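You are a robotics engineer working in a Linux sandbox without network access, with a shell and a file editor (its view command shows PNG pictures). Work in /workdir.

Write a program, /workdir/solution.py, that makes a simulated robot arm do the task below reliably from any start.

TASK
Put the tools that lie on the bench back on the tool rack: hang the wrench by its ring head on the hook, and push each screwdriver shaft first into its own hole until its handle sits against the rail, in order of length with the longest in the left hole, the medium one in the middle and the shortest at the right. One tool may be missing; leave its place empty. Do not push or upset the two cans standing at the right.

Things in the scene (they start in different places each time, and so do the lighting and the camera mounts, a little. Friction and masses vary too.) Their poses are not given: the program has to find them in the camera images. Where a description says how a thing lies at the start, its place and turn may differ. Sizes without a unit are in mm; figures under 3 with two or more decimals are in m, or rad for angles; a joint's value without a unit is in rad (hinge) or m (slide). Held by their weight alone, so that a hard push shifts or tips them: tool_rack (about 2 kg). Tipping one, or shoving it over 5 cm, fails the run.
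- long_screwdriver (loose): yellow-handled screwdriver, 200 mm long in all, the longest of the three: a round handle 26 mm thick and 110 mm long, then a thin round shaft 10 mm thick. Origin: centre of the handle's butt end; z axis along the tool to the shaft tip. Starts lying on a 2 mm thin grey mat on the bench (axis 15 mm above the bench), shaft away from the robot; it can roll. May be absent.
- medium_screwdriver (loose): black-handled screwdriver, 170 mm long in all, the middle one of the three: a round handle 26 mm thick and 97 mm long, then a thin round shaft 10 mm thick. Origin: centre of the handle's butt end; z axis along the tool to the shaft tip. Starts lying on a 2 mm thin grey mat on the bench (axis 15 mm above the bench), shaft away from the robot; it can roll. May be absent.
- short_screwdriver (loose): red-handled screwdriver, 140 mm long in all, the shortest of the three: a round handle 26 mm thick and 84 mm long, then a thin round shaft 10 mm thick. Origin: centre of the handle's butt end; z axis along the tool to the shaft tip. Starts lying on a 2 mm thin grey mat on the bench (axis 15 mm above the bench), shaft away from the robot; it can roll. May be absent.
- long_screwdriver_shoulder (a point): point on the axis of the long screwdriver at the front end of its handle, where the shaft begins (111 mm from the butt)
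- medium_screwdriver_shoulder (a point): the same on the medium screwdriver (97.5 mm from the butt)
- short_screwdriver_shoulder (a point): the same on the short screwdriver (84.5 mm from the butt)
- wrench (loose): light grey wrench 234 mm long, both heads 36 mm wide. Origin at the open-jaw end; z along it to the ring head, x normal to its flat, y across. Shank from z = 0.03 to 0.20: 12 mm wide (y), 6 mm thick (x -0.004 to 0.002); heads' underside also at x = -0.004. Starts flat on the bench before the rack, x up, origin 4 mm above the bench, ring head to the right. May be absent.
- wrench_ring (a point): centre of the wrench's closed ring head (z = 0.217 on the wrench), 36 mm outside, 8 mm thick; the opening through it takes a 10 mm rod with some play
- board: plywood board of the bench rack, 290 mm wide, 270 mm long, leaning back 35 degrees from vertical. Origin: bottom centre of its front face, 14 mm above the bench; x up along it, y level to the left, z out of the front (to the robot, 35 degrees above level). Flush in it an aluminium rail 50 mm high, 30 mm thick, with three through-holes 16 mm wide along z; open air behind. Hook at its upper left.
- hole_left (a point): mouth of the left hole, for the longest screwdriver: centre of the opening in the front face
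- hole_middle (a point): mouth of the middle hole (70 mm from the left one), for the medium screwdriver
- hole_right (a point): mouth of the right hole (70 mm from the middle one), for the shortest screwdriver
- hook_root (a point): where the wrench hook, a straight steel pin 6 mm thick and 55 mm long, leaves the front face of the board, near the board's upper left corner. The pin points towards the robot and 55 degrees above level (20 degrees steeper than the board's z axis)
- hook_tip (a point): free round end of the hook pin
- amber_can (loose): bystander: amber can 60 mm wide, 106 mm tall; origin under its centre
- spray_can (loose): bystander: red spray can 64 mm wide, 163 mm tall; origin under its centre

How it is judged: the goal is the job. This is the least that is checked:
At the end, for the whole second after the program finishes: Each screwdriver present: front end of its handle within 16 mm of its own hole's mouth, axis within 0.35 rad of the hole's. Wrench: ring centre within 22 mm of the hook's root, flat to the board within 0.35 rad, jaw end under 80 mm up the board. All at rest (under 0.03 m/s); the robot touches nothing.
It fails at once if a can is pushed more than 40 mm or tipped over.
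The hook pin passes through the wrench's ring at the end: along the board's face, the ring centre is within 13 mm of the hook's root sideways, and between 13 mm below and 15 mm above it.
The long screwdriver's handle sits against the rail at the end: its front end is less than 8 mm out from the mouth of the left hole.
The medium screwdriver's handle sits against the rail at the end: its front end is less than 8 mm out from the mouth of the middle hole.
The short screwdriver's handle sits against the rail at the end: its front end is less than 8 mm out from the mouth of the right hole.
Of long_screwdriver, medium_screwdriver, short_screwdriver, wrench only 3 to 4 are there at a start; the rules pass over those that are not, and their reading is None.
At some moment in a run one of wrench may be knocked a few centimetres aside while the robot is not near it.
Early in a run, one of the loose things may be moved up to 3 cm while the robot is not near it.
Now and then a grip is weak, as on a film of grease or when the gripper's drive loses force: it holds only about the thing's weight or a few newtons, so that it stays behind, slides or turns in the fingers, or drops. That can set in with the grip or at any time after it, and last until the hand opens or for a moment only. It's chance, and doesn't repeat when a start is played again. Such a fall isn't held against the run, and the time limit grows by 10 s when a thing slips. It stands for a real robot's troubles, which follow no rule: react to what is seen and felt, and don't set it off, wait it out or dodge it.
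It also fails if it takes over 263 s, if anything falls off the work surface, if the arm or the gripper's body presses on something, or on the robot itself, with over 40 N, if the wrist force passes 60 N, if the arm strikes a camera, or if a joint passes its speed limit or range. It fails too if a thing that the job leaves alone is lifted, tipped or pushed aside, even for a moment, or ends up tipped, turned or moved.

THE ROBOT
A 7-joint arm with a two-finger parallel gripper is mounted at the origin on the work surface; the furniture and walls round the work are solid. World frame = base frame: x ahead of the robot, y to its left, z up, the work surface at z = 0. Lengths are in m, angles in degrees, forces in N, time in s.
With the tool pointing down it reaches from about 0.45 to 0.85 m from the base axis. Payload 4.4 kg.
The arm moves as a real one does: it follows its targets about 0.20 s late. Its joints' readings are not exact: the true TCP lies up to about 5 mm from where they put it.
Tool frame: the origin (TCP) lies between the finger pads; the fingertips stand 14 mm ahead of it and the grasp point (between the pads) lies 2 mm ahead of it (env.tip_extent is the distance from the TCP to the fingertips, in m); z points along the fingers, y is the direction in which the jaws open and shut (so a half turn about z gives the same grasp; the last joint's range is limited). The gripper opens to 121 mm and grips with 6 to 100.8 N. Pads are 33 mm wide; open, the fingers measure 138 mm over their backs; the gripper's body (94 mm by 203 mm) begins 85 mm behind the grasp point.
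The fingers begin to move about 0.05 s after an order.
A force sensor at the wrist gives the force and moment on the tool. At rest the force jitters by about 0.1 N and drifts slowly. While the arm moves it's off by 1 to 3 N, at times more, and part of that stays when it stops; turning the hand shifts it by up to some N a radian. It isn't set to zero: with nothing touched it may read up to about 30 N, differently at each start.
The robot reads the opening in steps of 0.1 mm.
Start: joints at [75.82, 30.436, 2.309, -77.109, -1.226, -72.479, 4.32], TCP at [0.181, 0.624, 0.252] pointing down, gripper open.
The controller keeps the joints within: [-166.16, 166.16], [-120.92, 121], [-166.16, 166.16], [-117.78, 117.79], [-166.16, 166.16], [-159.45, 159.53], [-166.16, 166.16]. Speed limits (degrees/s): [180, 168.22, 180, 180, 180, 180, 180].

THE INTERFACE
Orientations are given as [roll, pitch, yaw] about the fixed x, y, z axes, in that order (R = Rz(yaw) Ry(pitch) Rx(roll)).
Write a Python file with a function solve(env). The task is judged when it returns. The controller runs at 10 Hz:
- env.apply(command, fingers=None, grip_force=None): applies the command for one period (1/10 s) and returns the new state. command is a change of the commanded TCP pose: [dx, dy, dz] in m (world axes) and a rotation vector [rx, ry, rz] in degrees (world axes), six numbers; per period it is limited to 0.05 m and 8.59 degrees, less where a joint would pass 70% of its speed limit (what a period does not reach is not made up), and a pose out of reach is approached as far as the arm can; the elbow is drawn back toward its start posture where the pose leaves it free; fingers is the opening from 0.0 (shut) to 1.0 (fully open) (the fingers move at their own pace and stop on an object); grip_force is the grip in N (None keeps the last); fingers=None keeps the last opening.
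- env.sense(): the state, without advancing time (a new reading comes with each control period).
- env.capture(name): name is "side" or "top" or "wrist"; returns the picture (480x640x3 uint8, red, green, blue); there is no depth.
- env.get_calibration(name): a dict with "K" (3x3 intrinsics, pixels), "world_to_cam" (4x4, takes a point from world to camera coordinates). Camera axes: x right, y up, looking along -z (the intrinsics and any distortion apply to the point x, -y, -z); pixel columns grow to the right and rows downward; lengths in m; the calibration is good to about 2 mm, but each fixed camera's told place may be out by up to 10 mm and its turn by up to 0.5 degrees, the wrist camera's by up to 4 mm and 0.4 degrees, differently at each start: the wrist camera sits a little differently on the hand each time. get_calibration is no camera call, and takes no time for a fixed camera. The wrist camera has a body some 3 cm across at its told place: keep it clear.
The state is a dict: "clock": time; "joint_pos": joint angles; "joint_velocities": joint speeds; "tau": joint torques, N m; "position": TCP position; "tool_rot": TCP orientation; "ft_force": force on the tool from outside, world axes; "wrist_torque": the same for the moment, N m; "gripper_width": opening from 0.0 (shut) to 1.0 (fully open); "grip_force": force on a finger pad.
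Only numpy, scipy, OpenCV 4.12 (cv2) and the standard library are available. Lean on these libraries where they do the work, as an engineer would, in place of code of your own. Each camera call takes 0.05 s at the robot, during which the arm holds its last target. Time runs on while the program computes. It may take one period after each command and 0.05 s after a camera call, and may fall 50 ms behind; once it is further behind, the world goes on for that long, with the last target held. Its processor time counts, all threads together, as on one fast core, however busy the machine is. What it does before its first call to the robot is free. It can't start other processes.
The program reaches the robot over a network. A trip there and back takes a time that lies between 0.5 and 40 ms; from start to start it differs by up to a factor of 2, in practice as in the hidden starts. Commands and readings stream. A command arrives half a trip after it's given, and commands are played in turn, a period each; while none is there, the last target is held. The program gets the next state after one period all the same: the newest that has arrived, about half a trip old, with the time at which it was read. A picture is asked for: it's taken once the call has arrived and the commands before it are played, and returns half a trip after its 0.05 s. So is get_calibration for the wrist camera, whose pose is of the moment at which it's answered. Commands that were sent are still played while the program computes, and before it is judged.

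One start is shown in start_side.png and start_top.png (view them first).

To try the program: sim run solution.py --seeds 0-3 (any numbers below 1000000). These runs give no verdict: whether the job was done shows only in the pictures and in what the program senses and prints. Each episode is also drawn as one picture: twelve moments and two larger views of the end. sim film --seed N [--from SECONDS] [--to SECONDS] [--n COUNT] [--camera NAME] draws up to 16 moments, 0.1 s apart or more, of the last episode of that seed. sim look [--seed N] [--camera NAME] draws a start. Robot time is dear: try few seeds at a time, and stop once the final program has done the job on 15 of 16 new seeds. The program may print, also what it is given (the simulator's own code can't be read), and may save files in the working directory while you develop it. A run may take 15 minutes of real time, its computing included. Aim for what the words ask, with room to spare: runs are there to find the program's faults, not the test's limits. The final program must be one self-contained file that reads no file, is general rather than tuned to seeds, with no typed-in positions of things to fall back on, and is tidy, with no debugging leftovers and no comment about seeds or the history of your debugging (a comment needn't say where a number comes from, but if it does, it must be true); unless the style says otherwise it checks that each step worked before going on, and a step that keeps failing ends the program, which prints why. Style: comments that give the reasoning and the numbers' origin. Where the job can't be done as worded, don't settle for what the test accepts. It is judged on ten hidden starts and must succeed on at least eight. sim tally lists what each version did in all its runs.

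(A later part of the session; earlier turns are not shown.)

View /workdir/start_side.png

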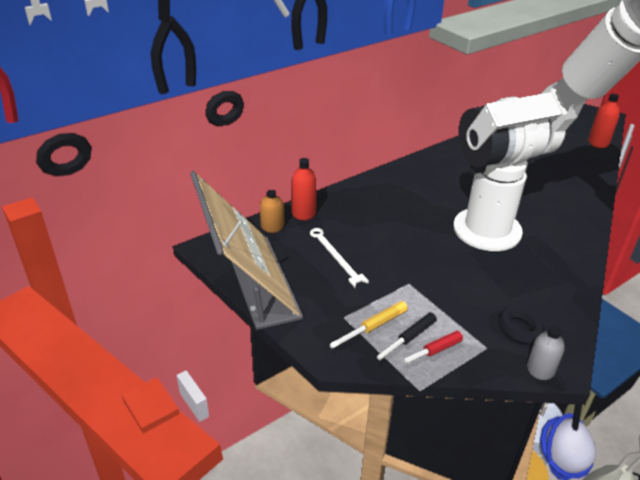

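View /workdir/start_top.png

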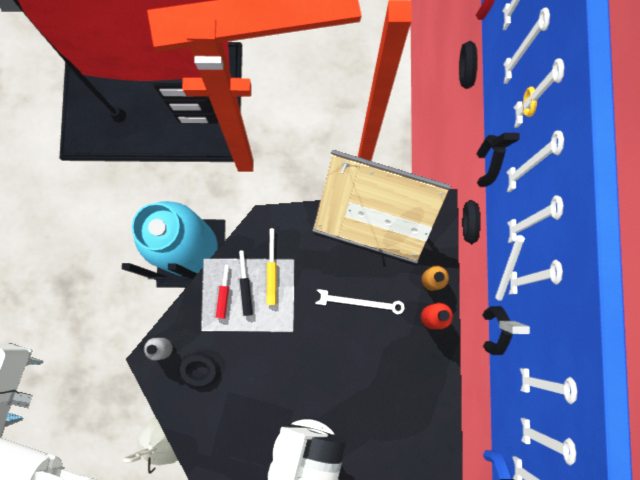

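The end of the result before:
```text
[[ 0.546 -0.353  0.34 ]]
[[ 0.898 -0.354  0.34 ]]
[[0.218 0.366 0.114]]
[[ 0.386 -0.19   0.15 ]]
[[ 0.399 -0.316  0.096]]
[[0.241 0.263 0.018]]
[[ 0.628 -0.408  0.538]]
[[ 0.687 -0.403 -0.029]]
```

```bash
cd /workdir; cat > solution.py <<'E'
"""Hang the wrench on the rack's hook and push the screwdrivers into their holes.

1. The top camera finds the rack, the cans and the tools to within a centimetre or two.
2. A 10 mm shaft has 3 mm of room in a 16 mm hole, less than the errors of the joint readings
   (5 mm) and of the wrist camera's mount (4 mm). So the wrist camera looks at the rack from
   several sides, and one fit gives the rack's pose, the mount and the joint offsets together.
3. Each tool is measured from close by, gripped in a way that leaves the hand room both on the
   bench and at the rack, and put in its place under a force guard.
4. Any grip may turn out weak, so the tool is checked in the hand on the way. One that has
   shifted is laid down and gripped afresh; one that has dropped is looked for again.
5. A tool counts as put away only when the wrist camera has seen it in its place.

Units are m, s, N and degrees. Poses are 4x4 matrices. A tool's frame has x along it, from butt
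to tip or from jaw to ring, and z down as it lies, like the frame of a hand that grips it from
above. "Given" marks numbers from the task description; "measured" marks those taken from
pictures and readings of this robot and rack.
"""
from dataclasses import dataclass
from itertools import product

import cv2
import numpy as np
from scipy.ndimage import map_coordinates
from scipy.optimize import least_squares
from scipy.spatial.transform import Rotation

# ---- Robot ------------------------------------------------------------------------------------
PERIOD = 0.1
# Offset and axis of each joint; measured (they reproduce the reported TCP to 0.03 mm).
LINKS = [((0, 0, 0.287), (0, 0, 1)), ((0, 0.0826, 0), (0, 1, 0)), ((0, 0, 0.521), (0, 0, 1)),
         ((0, -0.0704, 0), (0, -1, 0)), ((0, 0, 0.400), (0, 0, 1)),
         ((0, -0.0504, 0), (0, -1, 0)), ((0, 0, 0.3618), (0, 0, 1))]
SHOULDER, HAND_LENGTH = np.array(LINKS[0][0]), LINKS[6][0][2]
# Shoulder-to-wrist distances, measured: below the first the elbow is at its stop and the arm can
# only come closer by swinging it sideways, which is slow; it got no closer than 0.396.
FOLD_SLOW, FOLD_MIN = 0.49, 0.415
FULL_OPENING, PAD_HALF_WIDTH, FINGERTIP = 0.121, 0.0165, 0.014  # given
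FIRM_GRIP, LIGHT_GRIP = 80.0, 6.0

# ---- Rack, in the board's frame (x up along it, y to the left, z out of its face) ----------------
BOARD_FOOT, BOARD_SLOPE, BOARD_LENGTH, BOARD_HALF_WIDTH = 0.014, 55.0, 0.270, 0.145  # given
# The layout on the board is measured in rectified wrist pictures; the pitch of the holes and the
# length and slant of the pin are given.
HOLE_X, HOLE_MIDDLE_Y, HOLE_PITCH, HOLE_DEPTH = 0.105, -0.035, 0.070, 0.030
HOOK_ROOT, HOOK_LENGTH = np.array([0.245, 0.105, 0.0]), 0.055
HOOK_AXIS = np.array([np.sin(np.radians(20)), 0.0, np.cos(np.radians(20))])
# Where bare plywood ends in a picture (from, to, direction away from the wood); measured. These
# edges stand in for the holes themselves, which are barely visible on the bright rail.
WOOD_EDGES = [((0.010, 0.1423), (0.235, 0.1423), (0, 1)),
              ((0.140, -0.1423), (0.255, -0.1423), (0, -1)),
              ((0.010, -0.1423), (0.070, -0.1423), (0, -1)),
              ((0.0795, -0.135), (0.0795, 0.065), (1, 0)),
              ((0.1311, -0.135), (0.1311, 0.065), (-1, 0)),
              ((0.085, 0.0731), (0.125, 0.0731), (0, -1)),
              ((0.2614, -0.135), (0.2614, 0.135), (1, 0)),
              ((0.0007, -0.135), (0.0007, 0.135), (-1, 0))]

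# ---- Planning ---------------------------------------------------------------------------------
AMPLE_ROOM, LEAST_ROOM = 0.020, 0.007  # clearance beyond which more is worth nothing; least used
WALL_CLUTTER = 0.040  # things hang about this far out from the wall at the bench's right; measured
# Let go, a screwdriver sags by up to 11 degrees (6 mm of play in a 30 mm bore). Putting it in
# with half of that leaves play on both sides and leans the hand away from the board.
SAG = 5.5
RING = 0.217  # from the wrench's jaw end to the centre of its ring; given
ATTEMPTS = 6  # per tool
LAST_START = 232.0  # an attempt begun later would not end within the 263 s allowed


@dataclass(frozen=True)
class Tool:
    name: str
    length: float
    height: float  # of its axis above the surface it lies on
    width: float  # where it is gripped
    handle: float = 0.0  # from butt to shoulder
    colour: str = "steel"
    hole_y: float = 0.0


WRENCH = Tool("wrench", 0.234, 0.004, 0.012)
LONG = Tool("long screwdriver", 0.200, 0.013, 0.026, 0.111, "yellow", HOLE_MIDDLE_Y + HOLE_PITCH)
MEDIUM = Tool("medium screwdriver", 0.170, 0.013, 0.026, 0.0975, "black", HOLE_MIDDLE_Y)
SHORT = Tool("short screwdriver", 0.140, 0.013, 0.026, 0.0845, "red", HOLE_MIDDLE_Y - HOLE_PITCH)
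# The wrench goes first: it hangs flat, whereas racked handles would be in the hand's way. The
# black handle, which the black bench can mimic, is sought last, among what remains unexplained.
TOOLS = (WRENCH, LONG, SHORT, MEDIUM)


class StepFailed(Exception):
    """A step did not work; the message says how that showed."""


# ================================================================================================
# Geometry
# ================================================================================================
def shift(x=0.0, y=0.0, z=0.0):
    pose = np.eye(4)
    pose[:3, 3] = x, y, z
    return pose


def rigid(offset, rotation_vector):
    """Pose from an offset and a rotation vector in radians."""
    pose = shift(*offset)
    pose[:3, :3] = cv2.Rodrigues(np.array(rotation_vector, float))[0]
    return pose


def turn(axis, angle):
    return rigid((0, 0, 0), np.radians(angle) * np.eye(3)["xyz".index(axis)])


def inverse(pose):
    return np.linalg.inv(pose)


def transform(pose, points):
    return np.asarray(points) @ pose[:3, :3].T + pose[:3, 3]


DOWN, HALF_TURN = turn("x", 180), turn("z", 180)


def facing_down(position, yaw, tilt=0.0, roll=0.0):
    """Pose with z down and x along yaw; positive tilt raises x, positive roll leans right."""
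    return shift(*position) @ turn("z", yaw) @ DOWN @ turn("y", tilt) @ turn("x", roll)


def bearing(vector):
    return np.degrees(np.arctan2(vector[1], vector[0]))


def twist(pose):
    """Yaw of a hand relative to the line from the base to it: about minus the last joint."""
    return (bearing(pose[:3, 0]) - bearing(pose[:3, 3]) + 180) % 360 - 180


def coordinates(pose):
    """Inverse of facing_down. The yaw is unwrapped so that the last joint takes the open way."""
    return np.r_[pose[:3, 3], bearing(pose[:3, 3]) + twist(pose),
                 np.degrees([np.arcsin(pose[2, 0]), np.arctan2(-pose[2, 1], -pose[2, 2])])]


def line(start, goal, fractions):
    a, b = coordinates(start), coordinates(goal)
    return [facing_down(c[:3], *c[3:]) for c in a + np.outer(fractions, b - a)]


def difference(start, goal):
    """The command that leads from one pose to another."""
    rotation = Rotation.from_matrix(goal[:3, :3] @ start[:3, :3].T)
    return np.r_[goal[:3, 3] - start[:3, 3], rotation.as_rotvec(degrees=True)]


def forward_kinematics(joints):
    pose = np.eye(4)
    for (offset, axis), angle in zip(LINKS, np.radians(joints)):
        pose = pose @ rigid(offset, np.multiply(axis, angle))
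    return pose @ HALF_TURN


def fold(hand):
    return np.linalg.norm(hand[:3, 3] - HAND_LENGTH * hand[:3, 2] - SHOULDER)


def reachable(hand):
    # Of the last joint's +-166 degrees, a swung elbow uses up some 50 on one side (measured).
    return FOLD_MIN < fold(hand) < 0.88 and -160 < twist(hand) < 112


def board_pose(x, y, yaw):
    return shift(x, y, BOARD_FOOT) @ turn("z", yaw) @ turn("y", -BOARD_SLOPE)


def grid(*axes):
    return np.stack(np.meshgrid(*axes, indexing="ij"), -1).reshape(-1, len(axes))


def climb(score, start, steps, rounds):
    """Maximise a vectorised score on ever finer grids; its many small bumps trap local solvers."""
    pattern = grid(*[np.linspace(-2 * s, 2 * s, 5) if s else [0.0] for s in steps])
    best = np.array(start, float)
    for k in range(rounds):
        trials = best + pattern * 0.6 ** k
        scores = score(trials)
        best = trials[scores.argmax()]
    return best, scores.max()


# ================================================================================================
# Pictures
# ================================================================================================
def ramp(value, zero, one):
    return np.clip((value - zero) / (one - zero), 0, 1)


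def sample(image, pixels):
    return map_coordinates(image, [pixels[..., 1], pixels[..., 0]], order=1, mode="nearest")


class View:
    """A picture with the pose of the camera that took it."""

    def __init__(self, image, intrinsics, camera, joints=None):
        self.rgb = cv2.split(image.astype(np.float32))
        self.intrinsics, self.camera, self.joints = np.asarray(intrinsics), camera, joints
        self.unhidden = np.pad(np.ones(np.subtract(image.shape[:2], 8), np.float32), 4)
        self.layers = {}

    def project(self, points):
        """Pixels of world points, and the pixels per metre there."""
        local = transform(inverse(self.camera), points)
        scale = self.intrinsics[0, 0] / np.maximum(-local[..., 2:], 1e-3)
        return local[..., :2] * (1, -1) * scale + self.intrinsics[:2, 2], scale

    def on_level(self, pixels, height):
        """World points at a given height that are seen at the pixels."""
        xy = (np.asarray(pixels) - self.intrinsics[:2, 2]) * (1, -1) / self.intrinsics[0, 0]
        rays = xy @ self.camera[:3, :2].T - self.camera[:3, 2]
        return self.camera[:3, 3] + rays * (height - self.camera[2, 3]) / rays[..., 2:]

    def hide(self, points, margin):
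        """Leave the outline of these points, and a margin in pixels, out of all measurements."""
        hull = cv2.convexHull(self.project(points)[0].round().astype(np.int32))
        cv2.fillConvexPoly(self.unhidden, hull, 0)
        cv2.polylines(self.unhidden, [hull], True, 0, 2 * margin)

    def layer(self, name):
        """An image that is about 1 higher on the named material than around it.

        Ratios and logarithms make shadows cancel. The levels lie between measured colours: the
        yellowness of the yellow handle is over 0.6, that of the plywood under 0.35.
        """
        if name not in self.layers:
            r, g, b = self.rgb
            high, low = np.maximum(np.maximum(r, g), b), np.minimum(np.minimum(r, g), b)
            self.layers[name] = {
                "wood": lambda: (np.minimum(r, g) - b) / 50,
                "yellow": lambda: ramp((np.minimum(r, g) - b) / (high + 10), 0.3, 0.6),
                "red": lambda: ramp((r - np.maximum(g, b)) / (high + 10), 0.2, 0.6),
                "steel": lambda: np.log(low + 40) / 0.5,
                "black": lambda: -np.log(high + 40) / 0.5,
                "bright": lambda: ramp(low, 65, 95) * ramp(low / (high + 1), 0.7, 0.82),
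                "dark": lambda: ramp(high, 105, 80),
            }[name]()
        return self.layers[name]


def largest_patch(mask):
    count, labels, stats, _ = cv2.connectedComponentsWithStats(mask.astype(np.uint8))
    if count < 2:
        raise StepFailed("the top camera does not show the bench and the rack")
    return (labels == 1 + stats[1:, cv2.CC_STAT_AREA].argmax()).astype(np.uint8)


def disc(radius):
    return cv2.getStructuringElement(cv2.MORPH_ELLIPSE, (2 * radius + 1,) * 2)


# ---- The rack -------------------------------------------------------------------------------------
EDGE_POINTS = np.vstack([np.linspace((*a, 0), (*b, 0), 24) for a, b, _ in WOOD_EDGES])
EDGE_NORMALS = np.repeat([(*n, 0) for _, _, n in WOOD_EDGES], 24, axis=0)


def find_wood_edges(view, board, reach):
    """Seek the wood's edges within reach pixels: model points, their pixels, image normals."""
    def pixels(offset):
        return view.project(transform(board, EDGE_POINTS + 1e-3 * offset))[0]

    expected = pixels(0)
    normals = (pixels(np.cross(EDGE_NORMALS, (0, 0, 1))) - expected)[:, ::-1] * (1, -1)
    normals /= np.linalg.norm(normals, axis=1, keepdims=True)
    normals *= np.sign(np.sum(normals * (pixels(EDGE_NORMALS) - expected), axis=1, keepdims=True))
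    offsets = np.arange(-reach - 3, reach + 3.1, 0.5)
    probes = expected[:, None] + offsets[:, None] * normals[:, None]
    profiles = sample(view.layer("wood"), probes)
    steepest = (profiles[:, 4:-8] - profiles[:, 8:-4]).argmax(axis=1) + 6
    window = np.take_along_axis(profiles, steepest[:, None] + np.arange(-5, 6), axis=1)
    inside, outside = window[:, :1], window[:, -1:]
    # The share of wood in the window places the edge to a fraction of a pixel.
    share = np.clip((window - outside) / np.maximum(inside - outside, 1e-3), 0, 1).sum(axis=1)
    found = expected + (offsets[steepest] + 0.5 * (share - 5.5))[:, None] * normals
    good = ((inside - outside > 0.35) & (outside < 0.35))[:, 0]
    good &= sample(view.unhidden, expected) * sample(view.unhidden, found) > 0.99
    return EDGE_POINTS[good], found[good], normals[good]


def edge_errors(view, board, edges):
    points, found, normals = edges
    return np.sum((view.project(transform(board, points))[0] - found) * normals, axis=1)


def fit_rack(view, guess, reaches):
    """The rack's (x, y, yaw) from one picture; its height and lean are given."""
    for reach in reaches:
        edges = find_wood_edges(view, board_pose(*guess), reach)
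        if len(edges[0]) < 40:
            raise StepFailed("too little of the rack is visible")
        fit = least_squares(lambda x: edge_errors(view, board_pose(*x), edges), guess,
                            loss="soft_l1", f_scale=0.5, x_scale=(0.003, 0.003, 1), max_nfev=12)
        guess = fit.x
    if np.median(np.abs(fit.fun)) > 2.5:
        raise StepFailed("the rack's outline does not fit the picture")
    return guess


def find_rack(view):
    """The rack in the top picture, starting from the largest patch of wood colour."""
    wood = ((view.layer("wood") > 0.5) & (view.layer("yellow") < 0.4)).astype(np.uint8)
    patch = largest_patch(cv2.morphologyEx(wood, cv2.MORPH_OPEN, disc(2)))
    half = BOARD_LENGTH / 2
    middle = transform(board_pose(0, 0, 0), (half, 0, 0))
    corners = view.on_level(cv2.boxPoints(cv2.minAreaRect(cv2.findNonZero(patch))), middle[2])
    yaw = (bearing(corners[1] - corners[0]) + 60) % 90 - 60  # of the four sides, the robot's
    foot = corners.mean(axis=0) - half * board_pose(0, 0, yaw)[:3, 0]
    return fit_rack(view, (foot[0], foot[1], yaw), (12, 6, 3))


# ---- The tools ------------------------------------------------------------------------------------
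def sides(start, end, radius, sign=1):
    """Two groups of probes, left and right. A probe is (x, y, normal x, normal y, bulge)."""
    return [[(x, side * radius, 0, side * sign, 0) for x in np.linspace(start, end, 8)]
            for side in (-1, 1)]


def face(x, ys, sign, radius=0.0):
    """Probes on an end face. Seen at a slant, a round one bulges out by part of its radius."""
    return [[(x, y, sign, 0, sign * np.sqrt(max(radius ** 2 - y ** 2, 0))) for y in ys]]


def outline(tool):
    """A tool's outline in parts: weight, contrast layer, layer that must fill it, probes."""
    if tool is WRENCH:  # the ring's opening is measured: 9 mm in radius
        return [(0.35, "steel", "bright", sides(0.04, 0.19, 0.006)),
                (0.15, "steel", None, sides(0.012, 0.022, 0.018)),
                (0.10, "steel", None, sides(RING - 0.002, RING + 0.002, 0.018)),
                (0.15, "steel", None, sides(RING - 0.002, RING + 0.002, 0.009, -1)),
                (0.09, "steel", None, face(RING + 0.018, (-0.002, 0.002), 1)),
                (0.08, "steel", None, face(RING + 0.009, (-0.002, 0.002), -1)),
                (0.08, "steel", None, face(RING - 0.009, (-0.002, 0.002), 1))]
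    fill = "dark" if tool.colour == "black" else tool.colour
    return [(0.35, tool.colour, fill, sides(0.006, tool.handle - 0.005, 0.013)),
            (0.35, "steel", "bright", sides(tool.handle + 0.008, tool.length - 0.005, 0.005)),
            (0.08, tool.colour, None, face(0, (-0.006, 0, 0.006), -1, 0.013)),
            (0.12, tool.colour, None, face(tool.handle, (-0.009, -0.002, 0.002, 0.009), 1)),
            (0.10, "steel", None, face(tool.length, (-0.001, 0.001), 1, 0.005))]


def racked_outline(tool):
    """The same on the rack, where shafts are hidden and steel differs from wood by colour only."""
    if tool is WRENCH:
        return [(w, "bright", fill, probes) for w, _, fill, probes in outline(tool)]
    _, layer, fill, probes = outline(tool)[0]
    return [(0.6, layer, fill, probes),
            (0.2, layer, None, face(0, (-0.006, 0, 0.006), -1, 0.013)),
            (0.2, layer, None, face(tool.handle, (-0.006, 0, 0.006), 1, 0.013))]


def match(view, parts, origins, axes, slack=1.5):
    """Score, up to 1, of each (origin, axis) as the place of a tool with this outline.

    It is the contrast between slack pixels inside and outside the outline, times how well the
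    worst part is filled with its material. Of left and right the weaker counts, so that the
    border of some larger thing scores nothing.
    """
    origins, axes = np.broadcast_arrays(np.atleast_2d(origins), np.atleast_2d(axes))
    along = view.project(origins + 0.1 * axes)[0] - view.project(origins)[0]
    along = (along / (np.linalg.norm(along, axis=1, keepdims=True) + 1e-9))[:, None, None]
    across = along[..., ::-1] * (1, -1)
    origins, axes = origins[:, None, None], axes[:, None, None]
    total, filled = 0.0, 1.0
    for weight, layer, fill, probes in parts:
        x, y, normal_x, normal_y, bulge = np.split(np.array(probes), 5, axis=-1)
        centres = origins + x * axes
        pixels, scale = view.project(centres)
        rays = centres - view.camera[:3, 3]
        slant = np.abs(np.sum(rays * axes, -1) / np.linalg.norm(rays, axis=-1))[..., None]
        pixels = pixels + scale * (y * across + bulge * slant * along)
        step = slack * (normal_x * along + normal_y * across)
        seen = sample(view.unhidden, pixels)
        image = view.layer(layer)
        contrast = np.tanh(1.5 * (sample(image, pixels - step) - sample(image, pixels + step)))
        total = total + weight * (np.sum(contrast * seen, 2) / np.maximum(seen.sum(2), 2)).min(1)
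        if fill:
            inside = sample(view.layer(fill), pixels - 0.7 * scale * y * across)
            share = (np.sum(inside * seen, (1, 2)) + 0.25) / (seen.sum((1, 2)) + 0.5)
            filled = np.minimum(filled, share)
    return total * filled


def match_lying(view, tool, places, slack=1.5):
    """Scores of places (x, y, yaw) of the middle of a tool lying on the bench."""
    yaw = np.radians(places[:, 2])
    axes = np.c_[np.cos(yaw), np.sin(yaw), 0 * yaw]
    middles = np.c_[places[:, :2], np.full(len(yaw), tool.height + 0.001)]  # mat or no mat
    return match(view, outline(tool), middles - axes * tool.length / 2, axes, slack)


def find_lying(view, tool, allowed):
    """Pose of a tool lying with its middle where allowed(points) is true, or None."""
    # Both shafts and shank are thin and bright: try every direction through such pixels.
    scale = view.intrinsics[0, 0] / view.camera[2, 3]
    thin = cv2.morphologyEx(view.layer("steel"), cv2.MORPH_TOPHAT,
                            np.ones((int(0.02 * scale) | 1,) * 2, np.uint8))
    stride = max(1, round(0.003 * scale))
    mask = (thin > 0.15) & (view.layer("bright") * view.unhidden > 0.5)
    seeds = view.on_level(np.argwhere(mask[::stride, ::stride])[:, ::-1] * stride, tool.height)
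    seeds = seeds[np.linalg.norm(seeds[:, :2], axis=1) < 0.9]
    seed_at = tool.length / 2 if tool is WRENCH else tool.length - 0.012
    # A few points on the axis must have the right material; this weeds out most tries cheaply.
    if tool is WRENCH:
        tests = [(0.02, "bright"), (0.19, "bright"), (0.07, "bright"), (RING, "dark")]
    else:
        fill = outline(tool)[0][2]
        tests = [(tool.handle - 0.008, fill), (tool.handle + 0.010, "bright"), (0.01, fill),
                 (tool.handle / 2, fill), (tool.handle + 0.025, "bright")]
    places = []
    for yaw in np.arange(0, 360, 3.0):
        axis, points = turn("z", yaw)[:3, 0], seeds
        for x, layer in tests:
            pixels = view.project(points + (x - seed_at) * axis)[0]
            points = points[sample(view.layer(layer), pixels) >= 0.4 * sample(view.unhidden, pixels)]
        middles = points + (tool.length / 2 - seed_at) * axis
        places.append(np.c_[middles[:, :2], np.full(len(middles), yaw)])
    places = np.vstack(places)
    places = places[allowed(places * (1, 1, 0))]
    if not len(places):
        return None
    places = places[::len(places) // 8000 + 1]
    best = places[match_lying(view, tool, places, max(1.5, 0.003 * scale)).argmax()]
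    best, score = climb(lambda p: match_lying(view, tool, p), best, (0.002, 0.002, 1.0), 4)
    if score < 0.33:  # a black handle on the black bench leaves only the shaft's half of the score
        return None
    return facing_down((*best[:2], tool.height), best[2]) @ shift(-tool.length / 2)


def spine(tool, pose):
    """A tool as a row of balls (x, y, z, radius)."""
    x = np.linspace(0.008, tool.length - 0.008, 16)
    if tool is WRENCH:
        x = np.linspace(0.015, RING, 16)
        radii = np.where((x < 0.03) | (x > 0.21), 0.018, 0.006)
    else:
        radii = np.where(x < tool.handle, 0.013, 0.006)
    return np.c_[pose[:3, 3] + np.outer(x, pose[:3, 0]), radii]


# ================================================================================================
# The arm
# ================================================================================================
class Arm:
    """Moves and pictures in true coordinates, that is with the calibration applied."""

    def __init__(self, env):
        self.env, self.state = env, env.sense()
        self.joint_offsets = np.zeros(7)
        self.target = self.pose
        self.mount = inverse(np.asarray(env.get_calibration("wrist")["world_to_cam"]) @ self.pose)

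    @property
    def pose(self):
        return forward_kinematics(self.state["joint_pos"] + self.joint_offsets)

    @property
    def opening(self):
        return self.state["gripper_width"] * FULL_OPENING

    def step(self, pose, **gripper):
        self.state = self.env.apply(difference(self.target, pose), **gripper)
        self.target = pose

    def wait(self, periods):
        for _ in range(periods):
            self.step(self.target)

    def rest(self):
        """Wait until the arm stands still, and forget what the controller left undone."""
        self.wait(3)
        for _ in range(15):
            before = self.pose
            self.wait(1)
            if (np.linalg.norm(difference(before, self.pose)[:3]) < 0.00015
                    and np.abs(self.state["joint_velocities"]).max() < 1.0):
                break
        self.target = self.pose

    def move(self, goal, speed=0.3):
        """A straight move with soft ends, at a mean speed that the joints can keep up."""
        change = np.abs(coordinates(goal) - coordinates(self.target))
        duration = max(np.linalg.norm(change[:3]) / speed, np.linalg.norm(change[3:]) / 55, 0.3)
        fractions = np.linspace(0, 1, 21)
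        folds = np.array([fold(pose) for pose in line(self.target, goal, fractions)])
        # Folding further than FOLD_SLOW takes up to 1 degree of joint travel per mm (measured).
        swinging = np.maximum(-np.diff(np.minimum(folds, FOLD_SLOW)), 0) / 0.04
        times = np.r_[0, np.cumsum(np.maximum(duration / 20, swinging))]
        phase = np.linspace(0, 1, int(np.ceil(times[-1] / PERIOD)) + 1)[1:]
        eased = np.interp(times[-1] * phase ** 2 * (3 - 2 * phase), times, fractions)
        for pose in line(self.target, goal, eased):
            self.step(pose)

    def arrive(self, goal, tolerance=0.0005):
        """Come to rest at the goal, making up for what the last move fell short."""
        for _ in range(4):
            self.rest()
            error = difference(self.pose, goal)
            miss = max(np.linalg.norm(error[:3]), 0.1 * np.radians(np.linalg.norm(error[3:])))
            if miss < tolerance:
                return
            self.move(goal, 0.05)
        if miss > tolerance + 0.002:
            raise StepFailed("the arm does not reach its goal")

    def feel(self, goal, speed, limit):
        """Move slowly to the goal; stop and return True if something resists by limit newtons."""
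        baseline = np.array(self.state["ft_force"])  # the sensor's zero is arbitrary
        distance = np.linalg.norm(goal[:3, 3] - self.target[:3, 3])
        count = int(np.ceil(distance / speed / PERIOD))
        path = line(self.target, goal, np.linspace(0, 1, count + 1)[1:])
        for pose in path + [goal] * 3:  # the arm is 0.2 s behind
            before = self.pose
            self.step(pose)
            if np.linalg.norm(self.state["ft_force"] - baseline) > limit:
                self.step(before)  # take back the lead that the target has over the arm
                self.rest()
                return True
        return False

    def fingers(self, opening, force=None):
        self.step(self.target, fingers=opening / FULL_OPENING, grip_force=force)

    def await_fingers(self):
        self.wait(2)
        for _ in range(15):
            before = self.opening
            self.wait(1)
            if abs(self.opening - before) < 0.00015:
                break

    def look(self, name="wrist"):
        image, told = self.env.capture(name), self.env.get_calibration(name)
        if name != "wrist":
            return View(image, told["K"], inverse(told["world_to_cam"]))
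        before = self.state["joint_pos"]
        self.wait(1)
        joints = (before + self.state["joint_pos"]) / 2  # the picture lies between the readings
        hand = forward_kinematics(joints + self.joint_offsets)
        view = View(image, told["K"], hand @ self.mount, joints)
        # The hand hides part of the picture; its shape here is matched to what the camera shows.
        view.hide(transform(hand, grid((-0.047, 0.049), (-0.1, 0.1), (-0.142, -0.083))), 8)
        for side in (-1, 1):
            corners = [(x, side * (self.opening / 2 + back), z)
                       for x in (-PAD_HALF_WIDTH, PAD_HALF_WIDTH)
                       for back, z in ((0, FINGERTIP), (0.009, FINGERTIP), (0, -0.083), (0.02, -0.083))]
            view.hide(transform(hand, corners), 5)
        return view


# ================================================================================================
# What is where, and how much room it leaves
# ================================================================================================
class Scene:
    def __init__(self, mount):
        self.rack = None  # (x, y, yaw)
        self.cans = []  # (x, y, height)
        self.wall_y = None
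        self.free_spots = None  # (x, y, distance to anything that is not bare bench)
        self.lying = {}  # tool -> pose
        self.racked = {}  # tool -> how far it is out from its seat
        self.camera_place = mount[:3, 3]
        self.balls = None

    @property
    def board(self):
        return board_pose(*self.rack)

    def survey(self, view):
        """Update everything from a top picture in which the arm is out of the way."""
        if self.rack is None:
            self.rack = find_rack(view)
        else:  # the wrist camera knows the rack better; the difference is this camera's error
            view.camera[:2, 3] += (self.rack - fit_rack(view, self.rack, (14, 6, 3)))[:2]
        dark = (view.layer("dark") > 0.5) & (view.layer("red") < 0.2)
        bare = largest_patch(cv2.morphologyEx(dark.astype(np.uint8), cv2.MORPH_OPEN, disc(6)))
        hull = cv2.convexHull(cv2.findNonZero(bare))
        bench = cv2.fillConvexPoly(np.zeros_like(bare), hull, 1).astype(np.float32)
        self.wall_y = view.on_level(hull[:, 0], 0)[:, 1].min()

        spots = grid(np.arange(0.3, 0.7, 0.02), np.arange(-0.3, 0.3, 0.02), [0])
        pixels, scale = view.project(spots)
        spots[:, 2] = sample(cv2.distanceTransform(bare, cv2.DIST_L2, 3), pixels) / scale[:, 0]
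        self.free_spots = spots

        def on_bench(points):  # and not on the robot's own base
            return ((sample(bench, view.project(points)[0]) > 0.5)
                    & (np.linalg.norm(points, axis=1) > 0.22) & (points[:, 0] > 0.15))

        view.hide(transform(self.board, grid((-0.005, BOARD_LENGTH),
                                             (-BOARD_HALF_WIDTH, BOARD_HALF_WIDTH), [0])), 1)
        self.lying = {}
        for tool in TOOLS:
            pose = None if tool in self.racked else find_lying(view, tool, on_bench)
            if pose is not None:
                self.lying[tool] = pose
                view.hide(spine(tool, pose)[:, :3], 7)

        # From above a can is a disc about 12 pixels in radius with bare bench around it.
        radius = np.hypot(*np.mgrid[-20:21, -20:21])
        body, around = (radius > 6) & (radius < 10), (radius > 17) & (radius < 20)
        likeness = cv2.filter2D(dark.astype(np.float32), -1, around / around.sum() - body / body.sum())
        self.cans = []
        while likeness.max() > 0.5:
            pixel = cv2.minMaxLoc(likeness)[3]
            cv2.circle(likeness, pixel, 18, 0, -1)
            redness = sample(view.layer("red"), np.argwhere(body) - 20 + pixel).mean()
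            height = 0.163 if redness > 0.5 else 0.125  # the red one is tall, the others less so
            place = view.on_level([pixel], 0.55 * height) * (1, 1, 0)
            if on_bench(place)[0]:
                self.cans.append((*place[0, :2], height))
        self.gather_obstacles()

    def gather_obstacles(self, without=None):
        """Describe all that the hand must not touch as balls (x, y, z, radius)."""
        def balls(points, radius):
            return np.c_[points, np.full(len(points), radius)]

        across = np.linspace(-BOARD_HALF_WIDTH, BOARD_HALF_WIDTH, 25)
        slab = grid(np.linspace(0, BOARD_LENGTH, 23), across, [-0.005])
        pin = HOOK_ROOT + np.outer(np.linspace(0, HOOK_LENGTH, 8), HOOK_AXIS)
        found = [balls(transform(self.board, slab), 0.008), balls(transform(self.board, pin), 0.004)]
        # 32 mm is the widest can's radius; 8 mm more covers the top camera's error.
        found += [balls(grid([x], [y], np.linspace(0.02, height - 0.03, 8)), 0.040)
                  for x, y, height in self.cans]
        found += [spine(tool, pose) for tool, pose in self.lying.items() if tool is not without]
        found += [spine(tool, self.seat(tool, out)) for tool, out in self.racked.items()
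                  if tool not in (without, WRENCH)]
        self.balls = np.vstack(found)

    def room(self, hand, opening, load=None):
        """Least distance from the hand, and from the balls it carries, to any obstacle."""
        # Boxes (centre, half size): body and camera as given, then wrist and fingers as measured.
        boxes = [((0, 0, -0.135), (0.047, 0.1015, 0.052)), (self.camera_place, (0.015,) * 3),
                 ((0, 0, -0.3), (0.05, 0.05, 0.11))]
        for side in (-1, 1):
            boxes += [((0, side * (opening / 2 + 0.005), -0.008), (PAD_HALF_WIDTH, 0.005, 0.022)),
                      ((0, side * (opening / 2 + 0.010), -0.057), (PAD_HALF_WIDTH, 0.010, 0.027))]
        centres, halves = np.array(boxes).transpose(1, 0, 2)
        local = transform(inverse(hand), self.balls[:, :3])
        outside = np.maximum(np.abs(local - centres[:, None]) - halves[:, None], 0)
        room = (np.sqrt(np.einsum("ijk,ijk->ij", outside, outside)) - self.balls[:, 3]).min()
        corners = transform(hand, centres[:3, None] + halves[:3, None] * CUBE)
        room = min(room, corners[..., 1].min() - self.wall_y - WALL_CLUTTER, corners[..., 2].min())
        if load is not None:
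            gaps = cdist(transform(hand, load[:, :3]), self.balls[:, :3])
            room = min(room, (gaps - load[:, 3:] - self.balls[:, 3]).min())
        return room

    def seat(self, tool, out=0.0, roll=0.0, sag=SAG):
        """Pose of a screwdriver in line with its hole, its shoulder this far out from the rail."""
        # The sagging shaft is centred on the middle of that part of it which is in the bore.
        engaged = np.clip(tool.length - tool.handle - out, 0, HOLE_DEPTH) / 2
        pivot = transform(self.board, (HOLE_X, tool.hole_y, -engaged))
        return (facing_down(pivot, self.rack[2], BOARD_SLOPE - 90 + sag, roll)
                @ shift(-engaged - out - tool.handle))

    def on_hook(self, out, flare):
        """Pose of the wrench with its ring this far out along the pin, its jaw flared outwards."""
        centre = transform(self.board, HOOK_ROOT + out * HOOK_AXIS)
        return facing_down(centre, self.rack[2], BOARD_SLOPE - flare) @ shift(-RING)

    def plan_placing(self, tool, grasp):
        """The room at the rack with this grasp, and the roll or flare that gives it."""
        if tool is WRENCH:
            # Lying flat on the board it would fold the arm too far, with the wrist straight and
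            # so near a singularity. The jaw end is left to swing the last few degrees.
            options = [(a, self.on_hook(0.011, a) @ grasp, self.on_hook(0.068, a) @ grasp)
                       for a in (4, 7, 10, 13, 16, 20, 24)]
            options = [o for o in options if coordinates(o[1])[4] < 41.5 and fold(o[2]) > 0.45]
        else:
            # A round tool may go in at any roll, which takes the hand past the hook or the wall.
            rolls = {LONG: (15, 20, 25, 30), MEDIUM: (0, -5, -10), SHORT: (0, -8, -14, -20, -26)}
            options = [(a, self.seat(tool, 0, a) @ grasp, self.seat(tool, 0.04, a) @ grasp)
                       for a in rolls[tool]]
        rooms = [(min(self.room(seated, tool.width + 0.02), AMPLE_ROOM), angle)
                 for angle, seated, before in options if reachable(seated) and reachable(before)]
        return max(rooms, key=lambda r: r[0] - 1e-4 * abs(r[1]), default=(-1.0, 0.0))

    def plan_grasp(self, tool, pose):
        """The best grasp (hand in the tool's frame), its opening, and if it suits the rack."""
        # The wish is to grip near the balance point, leaning so that the hand is more upright
        # at the rack. Near the base the arm's reach often forbids the lean.
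        if tool is WRENCH:
            places, tilts = (0.12, 0.105, 0.135, 0.09, 0.15, 0.07, 0.17, 0.05), (-10, -5, 0, 10)
        else:
            places = np.linspace(tool.handle / 2, 0.018, 5).tolist() + [tool.handle - 0.02]
            tilts = (15, 10, 5, 0, -5, 25, -15, 35, -30)
        options = []
        for (i, place), (j, tilt) in product(enumerate(places), enumerate(tilts)):
            lowest = FINGERTIP * np.cos(np.radians(tilt)) + PAD_HALF_WIDTH * abs(np.sin(np.radians(tilt)))
            for flip in (0, 180):
                grasp = shift(place, 0, tool.height - lowest) @ turn("z", flip) @ turn("y", tilt)
                if not reachable(pose @ grasp):
                    continue
                at_rack = -1.0 if flip else self.plan_placing(tool, grasp)[0]
                direct = at_rack > LEAST_ROOM
                for k, opening in enumerate((tool.width + 0.024, tool.width + 0.010)):
                    room = min(self.room(pose @ grasp, opening), AMPLE_ROOM)
                    if room > 0.002:
                        merit = room + (at_rack if direct else -0.01) - 0.0006 * (i + j) - 0.005 * k
                        options.append((merit, grasp, opening, direct))
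                    if room == AMPLE_ROOM:
                        break
        if not options:
            raise StepFailed("there is no room or reach to grip it")
        return max(options, key=lambda option: option[0])[1:]


CUBE = grid((-1, 1), (-1, 1), (-1, 1))


# ================================================================================================
# The job
# ================================================================================================
class Job:
    def __init__(self, env):
        self.arm = Arm(env)
        self.scene = Scene(self.arm.mount)
        self.parking = self.arm.pose  # at its start the arm hides nothing from the top camera
        self.held = None  # the tool in the hand
        self.grasp = None  # the hand in that tool's frame
        self.sideways = 0.0  # how far off the middle of the jaws the camera sees that tool

    # ---- Getting about ----------------------------------------------------------------------------
    def load(self):
        return spine(self.held, inverse(self.grasp)) if self.held else None

    def travel(self, goal, tolerance=0.0005):
        """Go by the lowest route with room, so that a tool that slips does not fall far."""
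        arm, start, load = self.arm, self.arm.target, self.load()

        def room(poses):
            return min(self.scene.room(pose, arm.opening, load) for pose in poses)

        def raised(pose, height):
            return [shift(z=height - pose[2, 3]) @ pose] if height > pose[2, 3] + 0.01 else []

        wanted = min(0.025, room([start, goal]) - 0.003)
        routes = []
        for height in (0.0, 0.14, 0.20, 0.26, 0.33, 0.42):
            stops = raised(start, height) + raised(goal, height) + [goal]
            routes.append((min(room(line(a, b, np.linspace(0, 1, 14)[1:]))
                               for a, b in zip([start] + stops, stops)), stops))
            if routes[-1][0] >= wanted:
                break
        best, stops = max(routes, key=lambda route: route[0])
        if best < min(wanted, 0.003):
            raise StepFailed("there is no free route")
        for stop in stops:
            arm.move(stop, 0.22 if self.held else 0.3)
        arm.arrive(goal, tolerance)

    def lifted_clear(self, hand, opening):
        """The hand pose, raised as far as it takes to have ample room and be within reach."""
        for _ in range(20):
            if self.scene.room(hand, opening, self.load()) > AMPLE_ROOM and fold(hand) > FOLD_MIN:
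                return hand
            hand = shift(z=0.015) @ hand
        raise StepFailed("there is no room for the hand above the bench")

    def rack_viewpoint(self, ahead, left, height, yaw, tilt, roll):
        """A hand pose given relative to the foot of the rack."""
        x, y, facing = self.scene.rack
        hand = shift(x, y) @ turn("z", facing) @ facing_down((ahead, left, height), yaw, tilt, roll)
        return self.lifted_clear(hand, self.arm.opening)

    def survey(self):
        self.travel(self.parking, 0.02)
        self.scene.survey(self.arm.look("top"))

    # ---- Calibration --------------------------------------------------------------------------------
    def calibrate(self):
        """Fit rack pose, camera mount and joint offsets to the rack's edges in several views."""
        arm, scene, views = self.arm, self.scene, []
        arm.fingers(0.0)  # shut, they hide least
        # Turns about all three axes tell the mount from the rack's place, and the views span the
        # arm's postures for hanging (tilt 35), gripping (0) and inserting (-25).
        for viewpoint in [(-0.03, 0.05, 0.17, -95, 0, 0), (0.00, 0.00, 0.25, 0, 15, 0),
                          (0.05, 0.05, 0.20, 0, 35, 0), (0.00, 0.01, 0.20, 50, 0, -10),
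                          (-0.02, 0.02, 0.15, 0, -22, 20), (-0.03, -0.04, 0.15, 0, -22, -15)]:
            self.travel(self.rack_viewpoint(*viewpoint), 0.01)
            views.append(arm.look())
        rack = fit_rack(views[1], scene.rack, (30, 12, 6))

        def unpack(x):
            offsets = np.r_[0, x[9:]]  # one of the first joint turns the whole scene: harmless
            return rack + x[:3], arm.mount @ rigid(x[3:6], np.radians(x[6:9])), offsets

        def aim(x):
            place, mount, offsets = unpack(x)
            for view in views:
                view.camera = forward_kinematics(view.joints + offsets) @ mount
            return board_pose(*place)

        def errors(x):
            board = aim(x)
            return np.concatenate([edge_errors(v, board, e) for v, e in zip(views, edges)] + [x / spread])

        # Spreads of the unknowns, after the given error bounds, hold what the views leave open.
        spread = np.r_[0.03, 0.03, 5, [0.003] * 3, [0.3] * 3, [0.3] * 6]
        x = np.zeros(len(spread))
        for reach in (14, 5, 2):
            board = aim(x)
            edges = [find_wood_edges(view, board, reach) for view in views]
            fit = least_squares(errors, x, loss="soft_l1", f_scale=0.4, x_scale=spread, max_nfev=12)
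            x = fit.x
        if np.median(np.abs(fit.fun)) > 0.4:  # pixels; good fits leave about 0.1
            raise StepFailed("the views of the rack disagree")
        scene.rack, arm.mount, arm.joint_offsets = unpack(x)
        scene.camera_place, arm.target = arm.mount[:3, 3], arm.pose
        scene.gather_obstacles()

    # ---- Picking up ---------------------------------------------------------------------------------
    def look_closely(self, tool):
        """Pose of a lying tool as the wrist camera sees it; it may have moved since the survey."""
        arm, rough = self.arm, self.scene.lying[tool]
        middle = transform(rough, (tool.length / 2, 0, 0))
        hand = facing_down((*middle[:2], 0.14), bearing(rough[:3, 0]))
        if not -160 < twist(hand) < 112:
            hand = hand @ HALF_TURN
        hand = hand @ shift(-0.05)  # the middle of the picture's free part lies ahead of the TCP
        hand[1, 3] = max(hand[1, 3], self.scene.wall_y + 0.18)
        arm.fingers(FULL_OPENING)
        self.travel(self.lifted_clear(hand, FULL_OPENING), 0.01)
        view = arm.look()
        for other, pose in self.scene.lying.items():
            if other is not tool:
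                view.hide(spine(other, pose)[:, :3], 8)
        pose = find_lying(view, tool, lambda points: np.linalg.norm(points - middle, axis=1) < 0.08)
        if pose is None:
            raise StepFailed("the wrist camera does not find it")
        return pose

    def pick(self, tool):
        """Grip and lift a tool. Returns whether it can go to the rack in this grasp."""
        arm, scene = self.arm, self.scene
        pose = self.look_closely(tool)
        scene.gather_obstacles(without=tool)
        grasp, opening, direct = scene.plan_grasp(tool, pose)
        touching = pose @ grasp
        arm.fingers(opening, FIRM_GRIP)
        self.travel(touching @ shift(z=-0.04), 0.001)
        if arm.feel(shift(z=0.007) @ touching, 0.04, 8.0):
            raise StepFailed("the fingers met something on the way down")
        # Touching the surface tells how high the tool will sit in the fingers, and lets them take
        # nearly all of the wrench's 6 mm.
        arm.arrive(shift(z=0.007) @ touching, 0.001)
        if not arm.feel(shift(z=-0.005) @ touching, 0.006, 2.5):
            raise StepFailed("the fingers did not find the bench")
        arm.move(shift(z=0.0008) @ arm.target)
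        arm.fingers(0.0, FIRM_GRIP)
        arm.await_fingers()
        self.held, self.grasp, self.sideways = tool, shift(z=-0.0008) @ grasp, 0.0
        # It still lies level, so this picture settles the other two things the camera can tell.
        (slide, _, self.sideways), _ = self.measure_hold([arm.look()], (0, 0, 0), (0.002, 0, 0.0007))
        self.grasp = shift(-slide) @ self.grasp
        arm.move(shift(z=0.015) @ arm.target, 0.04)
        arm.move(arm.target @ shift(z=-0.035), 0.08)
        arm.rest()
        self.check_hold()
        return direct

    # ---- Watching the grip --------------------------------------------------------------------------
    def match_held(self, views, changes):
        """Scores of changes (slide, droop about the pads, sideways) of the held tool."""
        pose = self.arm.pose @ inverse(self.grasp)
        slide, droop, sideways = changes.T
        axes = np.c_[np.cos(np.radians(droop)), 0 * droop, np.sin(np.radians(droop))]
        pivot = self.grasp[0, 3]
        origins = np.c_[pivot + 0 * slide, sideways, 0 * slide] + (slide - pivot)[:, None] * axes
        return np.mean([match(view, outline(self.held), transform(pose, origins), axes @ pose[:3, :3].T)
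                        for view in views], axis=0)

    def measure_hold(self, views, start, steps):
        return climb(lambda changes: self.match_held(views, changes), start, steps, 6)

    def still_holding(self):
        return self.arm.opening > 0.004  # thinner than any part of any tool

    def check_hold(self):
        if abs(self.arm.opening - self.held.width) > 0.004:
            raise StepFailed("it slipped out of the grip")
        (slide, droop, _), score = self.measure_hold([self.arm.look()], (0, 0, self.sideways),
                                                     (0.002, 1.5, 0))
        if score < 0.2 or abs(slide) > 0.003 or abs(droop) > 3.0:
            raise StepFailed("it shifted in the fingers")

    def reassess_hold(self):
        """Find a tool that has shifted; the side camera sees a droop that hides it from the wrist's."""
        views = [self.arm.look(), self.arm.look("side")]
        gripped = self.grasp[0, 3]
        slides = gripped - np.arange(0, self.held.handle or self.held.length, 0.004)
        changes = grid(slides, np.arange(-120, 121, 2.0), [self.sideways])
        start = changes[self.match_held(views, changes).argmax()]
        (slide, droop, _), _ = self.measure_hold(views, start, (0.002, 1.0, 0))
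        self.grasp = shift(gripped - slide) @ turn("y", droop) @ shift(-gripped) @ self.grasp

    def let_go(self, spare=0.02):
        self.arm.fingers(self.held.width + spare)
        self.arm.await_fingers()
        self.held = None

    def lay_down(self):
        """Lay the held tool on a free part of the bench, where it can be gripped well."""
        arm, scene, tool = self.arm, self.scene, self.held
        in_hand = inverse(self.grasp)
        gripped = self.grasp[0, 3]
        # The longer end is the one that hangs. Leaning the hand takes up to 25 degrees off its
        # droop; for the rest it is stood on the bench and drawn flat, turning in a light grip.
        sign = 1 if gripped < tool.length / 2 else -1
        if abs(in_hand[2, 0]) > 0.4:
            sign = np.sign(in_hand[2, 0])
        lever = tool.length - gripped if sign > 0 else gripped
        end = sign * in_hand[:3, 0]
        ahead = 1 if end[0] > 0 else -1
        droop = np.degrees(np.arcsin(end[2]))
        lean = np.clip(droop, -25, 25)
        tilt, droop = ahead * lean, droop - lean
        low = FINGERTIP * np.cos(np.radians(tilt)) + PAD_HALF_WIDTH * abs(np.sin(np.radians(tilt)))

        def merit(hand):
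            ends = hand[:2, 3] + np.outer(ahead * np.linspace(lever - tool.length, lever, 5), hand[:2, 0])
            free = scene.free_spots[cdist(ends, scene.free_spots[:, :2]).argmin(axis=1), 2].min()
            return min(free, 0.08) - 0.03 * np.linalg.norm(hand[:2, 3] - arm.target[:2, 3])

        # Across the line to the base, a leaning hand costs no reach.
        hands = [facing_down((x, y, low), bearing((x, y)) + yaw + (0 if sign == ahead else 180), tilt)
                 for x, y, free in scene.free_spots if free > 0.04 and np.hypot(x, y) > 0.45
                 for yaw in (-110, -90, -70)]
        hands = sorted(filter(reachable, hands), key=merit, reverse=True)
        drag = lever * (1 - np.cos(np.radians(droop))) + (0.02 if droop > 45 else 0)
        for hand in hands:
            forward = ahead * turn("z", bearing(hand[:3, 0]))[:3, 0]
            standing = shift(*(drag * forward[:2]), lever * np.sin(np.radians(max(droop, 0)))) @ hand
            if min(scene.room(hand, 0.06), scene.room(standing, 0.06)) > AMPLE_ROOM:
                break
        else:
            raise StepFailed("there is no free place to lay it down")
        self.travel(shift(z=0.03) @ standing, 0.003)
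        if droop > 1:
            arm.feel(standing, 0.02, 2.5)
            arm.fingers(0.0, LIGHT_GRIP)
            for part in np.linspace(1, 0, 7)[1:]:
                angle = np.radians(droop * part)
                behind = lever * (1 - np.cos(angle))
                arm.feel(shift(*(behind * forward[:2]), max(lever * np.sin(angle), 0.012)) @ hand, 0.05, 20.0)
        arm.feel(hand, 0.015, 3.0)
        self.let_go()
        arm.move(arm.target @ shift(z=-0.05), 0.1)

    # ---- At the rack --------------------------------------------------------------------------------
    def hang(self):
        arm, scene = self.arm, self.scene
        flare = scene.plan_placing(WRENCH, self.grasp)[1]

        def hand(out):
            return scene.on_hook(out, flare) @ self.grasp

        before = hand(HOOK_LENGTH + 0.013)
        self.travel(before)
        self.check_hold()
        # 11 mm out, the 8 mm thick ring is just clear of the board.
        blocked = arm.feel(hand(HOOK_LENGTH - 0.012), 0.015, 4.0) or arm.feel(hand(0.011), 0.03, 5.0)
        if blocked and np.linalg.norm(difference(arm.pose, hand(0.011))[:3]) > 0.012:
            arm.move(before, 0.05)
            raise StepFailed("the ring does not go over the pin")
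        arm.feel(shift(*(-0.004 * scene.board[:3, 0])) @ arm.target, 0.015, 3.0)  # down onto the pin
        self.let_go(0.024)
        arm.move(arm.target @ shift(z=-0.06), 0.08)

    def insert(self):
        arm, scene, tool = self.arm, self.scene, self.held
        roll = scene.plan_placing(tool, self.grasp)[1]
        shaft = tool.length - tool.handle

        def hand(out, miss=(0, 0)):
            return shift(*(scene.board[:3, :2] @ miss)) @ scene.seat(tool, out, roll) @ self.grasp

        self.travel(hand(shaft + 0.015))
        self.check_hold()
        # Should the tip meet the rail, try six places around, a little over the 3 mm of room away.
        around = [0.004 * turn("z", angle)[:2, 0] for angle in (0, 180, 60, 300, 120, 240)]
        try:
            for miss in [np.zeros(2)] + around:
                arm.move(hand(shaft + 0.005, miss), 0.03)
                arm.wait(3)
                blocked = arm.feel(hand(shaft - 0.009, miss), 0.010, 3.0)
                if blocked:
                    arm.move(hand(shaft + 0.005, miss), 0.03)
                self.check_hold()  # in a weak grip a blocked tool slides back without any force
                if not blocked:
                    break
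            else:
                raise StepFailed("the tip does not find the hole")
        except StepFailed:
            arm.move(hand(shaft + 0.02, miss), 0.04)
            raise
        if not arm.feel(hand(0.006, miss), 0.03, 6.0):
            arm.feel(hand(-0.002, miss), 0.008, 3.0)
        if np.linalg.norm(difference(arm.pose, hand(0, miss))[:3]) > shaft - HOLE_DEPTH:
            arm.move(hand(shaft + 0.02, miss), 0.03)
            raise StepFailed("the shaft jams in the hole")
        self.let_go()
        arm.move(shift(*(0.04 * scene.board[:3, 2])) @ arm.target @ shift(z=-0.04), 0.08)

    def push_home(self, tool):
        """Seat a screwdriver that is part of the way in by pushing its butt with shut fingers."""
        arm, scene = self.arm, self.scene
        grasp = shift(-0.018) @ turn("y", 15)  # the pads' front edge is on the butt
        roll = scene.plan_placing(tool, grasp)[1]
        before = scene.seat(tool, scene.racked[tool] + 0.015, roll, 11) @ grasp
        arm.fingers(0.0, FIRM_GRIP)
        self.travel(before)
        arm.feel(scene.seat(tool, -0.003, roll, 11) @ grasp, 0.010, 7.0)
        arm.move(before, 0.05)

    def inspect_rack(self):
        """See where the rack is now, which tools are on it, and how far out from their seats."""
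        arm, scene = self.arm, self.scene
        arm.fingers(0.0)
        self.travel(self.rack_viewpoint(-0.04, 0.0, 0.25, 0, 5, 0), 0.01)
        view = arm.look()
        seen = fit_rack(view, scene.rack, (12, 4, 2))
        # One view is less exact than the calibration, so it counts only if the rack has shifted.
        if np.linalg.norm((seen - scene.rack) * (1, 1, 0.002)) > 0.0015:
            scene.rack = seen
        scene.racked = {}
        for tool in TOOLS:
            def score(trials, tool=tool):
                if tool is WRENCH:  # ring below the root, swing, ring to the left of the root
                    below, swing, left = trials.T
                    axes = np.c_[np.cos(np.radians(swing)), np.sin(np.radians(swing)), 0 * swing]
                    origins = HOOK_ROOT + np.c_[-below, left, 0.005 + 0 * left] - RING * axes
                else:  # shoulder out from the rail, sag, swing
                    out, sag, swing = trials.T
                    axes = np.c_[np.tan(np.radians(sag)), np.tan(np.radians(swing)), -1 + 0 * out]
                    axes /= np.linalg.norm(axes, axis=1, keepdims=True)
                    origins = ((HOLE_X, tool.hole_y, -HOLE_DEPTH / 2)
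                               - (HOLE_DEPTH / 2 + out + tool.handle)[:, None] * axes)
                return match(view, racked_outline(tool), transform(scene.board, origins),
                             axes @ scene.board[:3, :3].T, 2.0)

            if tool is WRENCH:
                play = np.arange(-0.008, 0.009, 0.002)
                trials, steps = grid(play, np.arange(-8, 9.0), play), (0.0007, 0.4, 0.0007)
            else:
                outs = np.arange(0, tool.length - tool.handle - 0.01, 0.003)
                trials, steps = grid(outs, np.arange(2, 17, 2.0), np.arange(-8, 9, 2.0)), (0.001, 0.7, 0.7)
            best, quality = climb(score, trials[score(trials).argmax()], steps, 3)
            if quality > 0.45:
                scene.racked[tool] = 0.0 if tool is WRENCH else max(best[0], 0.0)
        scene.gather_obstacles()

    # ---- Putting it together ------------------------------------------------------------------------
    def attempt(self, tool):
        if tool in self.scene.racked:
            self.push_home(tool)
        elif not self.pick(tool):
            self.lay_down()
            return
        else:
            self.hang() if tool is WRENCH else self.insert()
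            self.scene.racked[tool] = 0.0  # an obstacle from now on, until the camera says otherwise
            del self.scene.lying[tool]
            self.scene.gather_obstacles()
        self.inspect_rack()

    def recover(self):
        """After a failed step, end up with an empty hand that is clear of things."""
        arm = self.arm
        arm.rest()
        if self.held and self.still_holding():
            self.reassess_hold()
            self.lay_down()
        else:
            if self.held:
                self.let_go()
            arm.move(arm.target @ shift(z=-0.04), 0.08)

    def run(self):
        scene = self.scene
        scene.survey(self.arm.look("top"))
        present = set(scene.lying)
        self.calibrate()
        tries = dict.fromkeys(TOOLS, 0)
        while True:
            if present - set(scene.racked):
                self.survey()
                present |= set(scene.lying)
            # Sagging on the rim of its shoulder, a seated handle stands 2.5 mm out at its axis.
            unseated = [tool for tool, out in scene.racked.items() if out > 0.0055]
            waiting = [tool for tool in unseated + list(scene.lying) if tries[tool] < ATTEMPTS]
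            if not waiting or self.arm.state["clock"] > LAST_START:
                break
            tool = min(waiting, key=lambda t: tries[t] // 3)  # a stubborn one lets the others by
            tries[tool] += 1
            try:
                self.attempt(tool)
            except StepFailed as failure:
                print(f"{tool.name}, attempt {tries[tool]}: {failure}")
                self.recover()
        for tool in TOOLS:
            if tool in scene.racked and tool not in unseated:
                print(f"{tool.name}: seen in its place")
            elif tool not in present:
                print(f"{tool.name}: not there")
            else:
                why = ("out of time" if tool in waiting else
                       "every attempt failed" if tries[tool] == ATTEMPTS else "lost from sight")
                print(f"{tool.name}: NOT put away, {why}")


def solve(env):
    cv2.setNumThreads(1)  # the time of all threads counts
    try:
        Job(env).run()
    except StepFailed as failure:
        print(f"Stopped with the job unfinished: {failure}")
E
sed -i 's/^from scipy.spatial.transform import Rotation/from scipy.spatial.distance import cdist\n&/' solution.py
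cat > dev/t1.py <<'E'
import sys,pickle,time;sys.path[:0]=['dev','.']
from mont import *;import solution as S
from solution import *
np.set_printoptions(precision=4,suppress=True,linewidth=150);cv2.setNumThreads(1)
oc=S.climb
def cl(*a):
    r=oc(*a);print('   climb',r);return r
S.climb=cl
d=pickle.load(open('dev/p0.pkl','rb'));c=d['top'][1];ims=[]
for f in [f'pics/look_{i}.png' for i in range(1,7)]+['start_top.png']:
    im=cv2.imread(f)[...,::-1].copy();v=View(im,c['K'],inverse(c['world_to_cam']));s=Scene(shift(.075,-.024,-.197));t=time.time();s.survey(v)
    print(f,round(time.time()-t,2),s.rack,s.wall_y,np.array(s.cans).ravel(),[t.name for t in s.lying])
    for p in v.project(s.balls[575:,:3])[0]: cv2.circle(im,tuple(p.round().astype(int).tolist()),1,(0,255,0),-1)
    ims.append(im)
L,P=pickle.load(open('dev/p1.pkl','rb'))
for i in (1,6):
    im=P[i][1].copy();c=P[i][2];v=View(im,c['K'],inverse(c['world_to_cam']))
    for tool in TOOLS:
        t=time.time();p=find_lying(v,tool,lambda p:p[:,0]>0);print(tool.name,time.time()-t)
        if p is not None:
            for p in v.project(spine(tool,p)[:,:3])[0]: cv2.circle(im,tuple(p.round().astype(int).tolist()),1,(0,255,0),-1)
    ims.append(im)
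mont(ims)
E
python3 dev/t1.py
```

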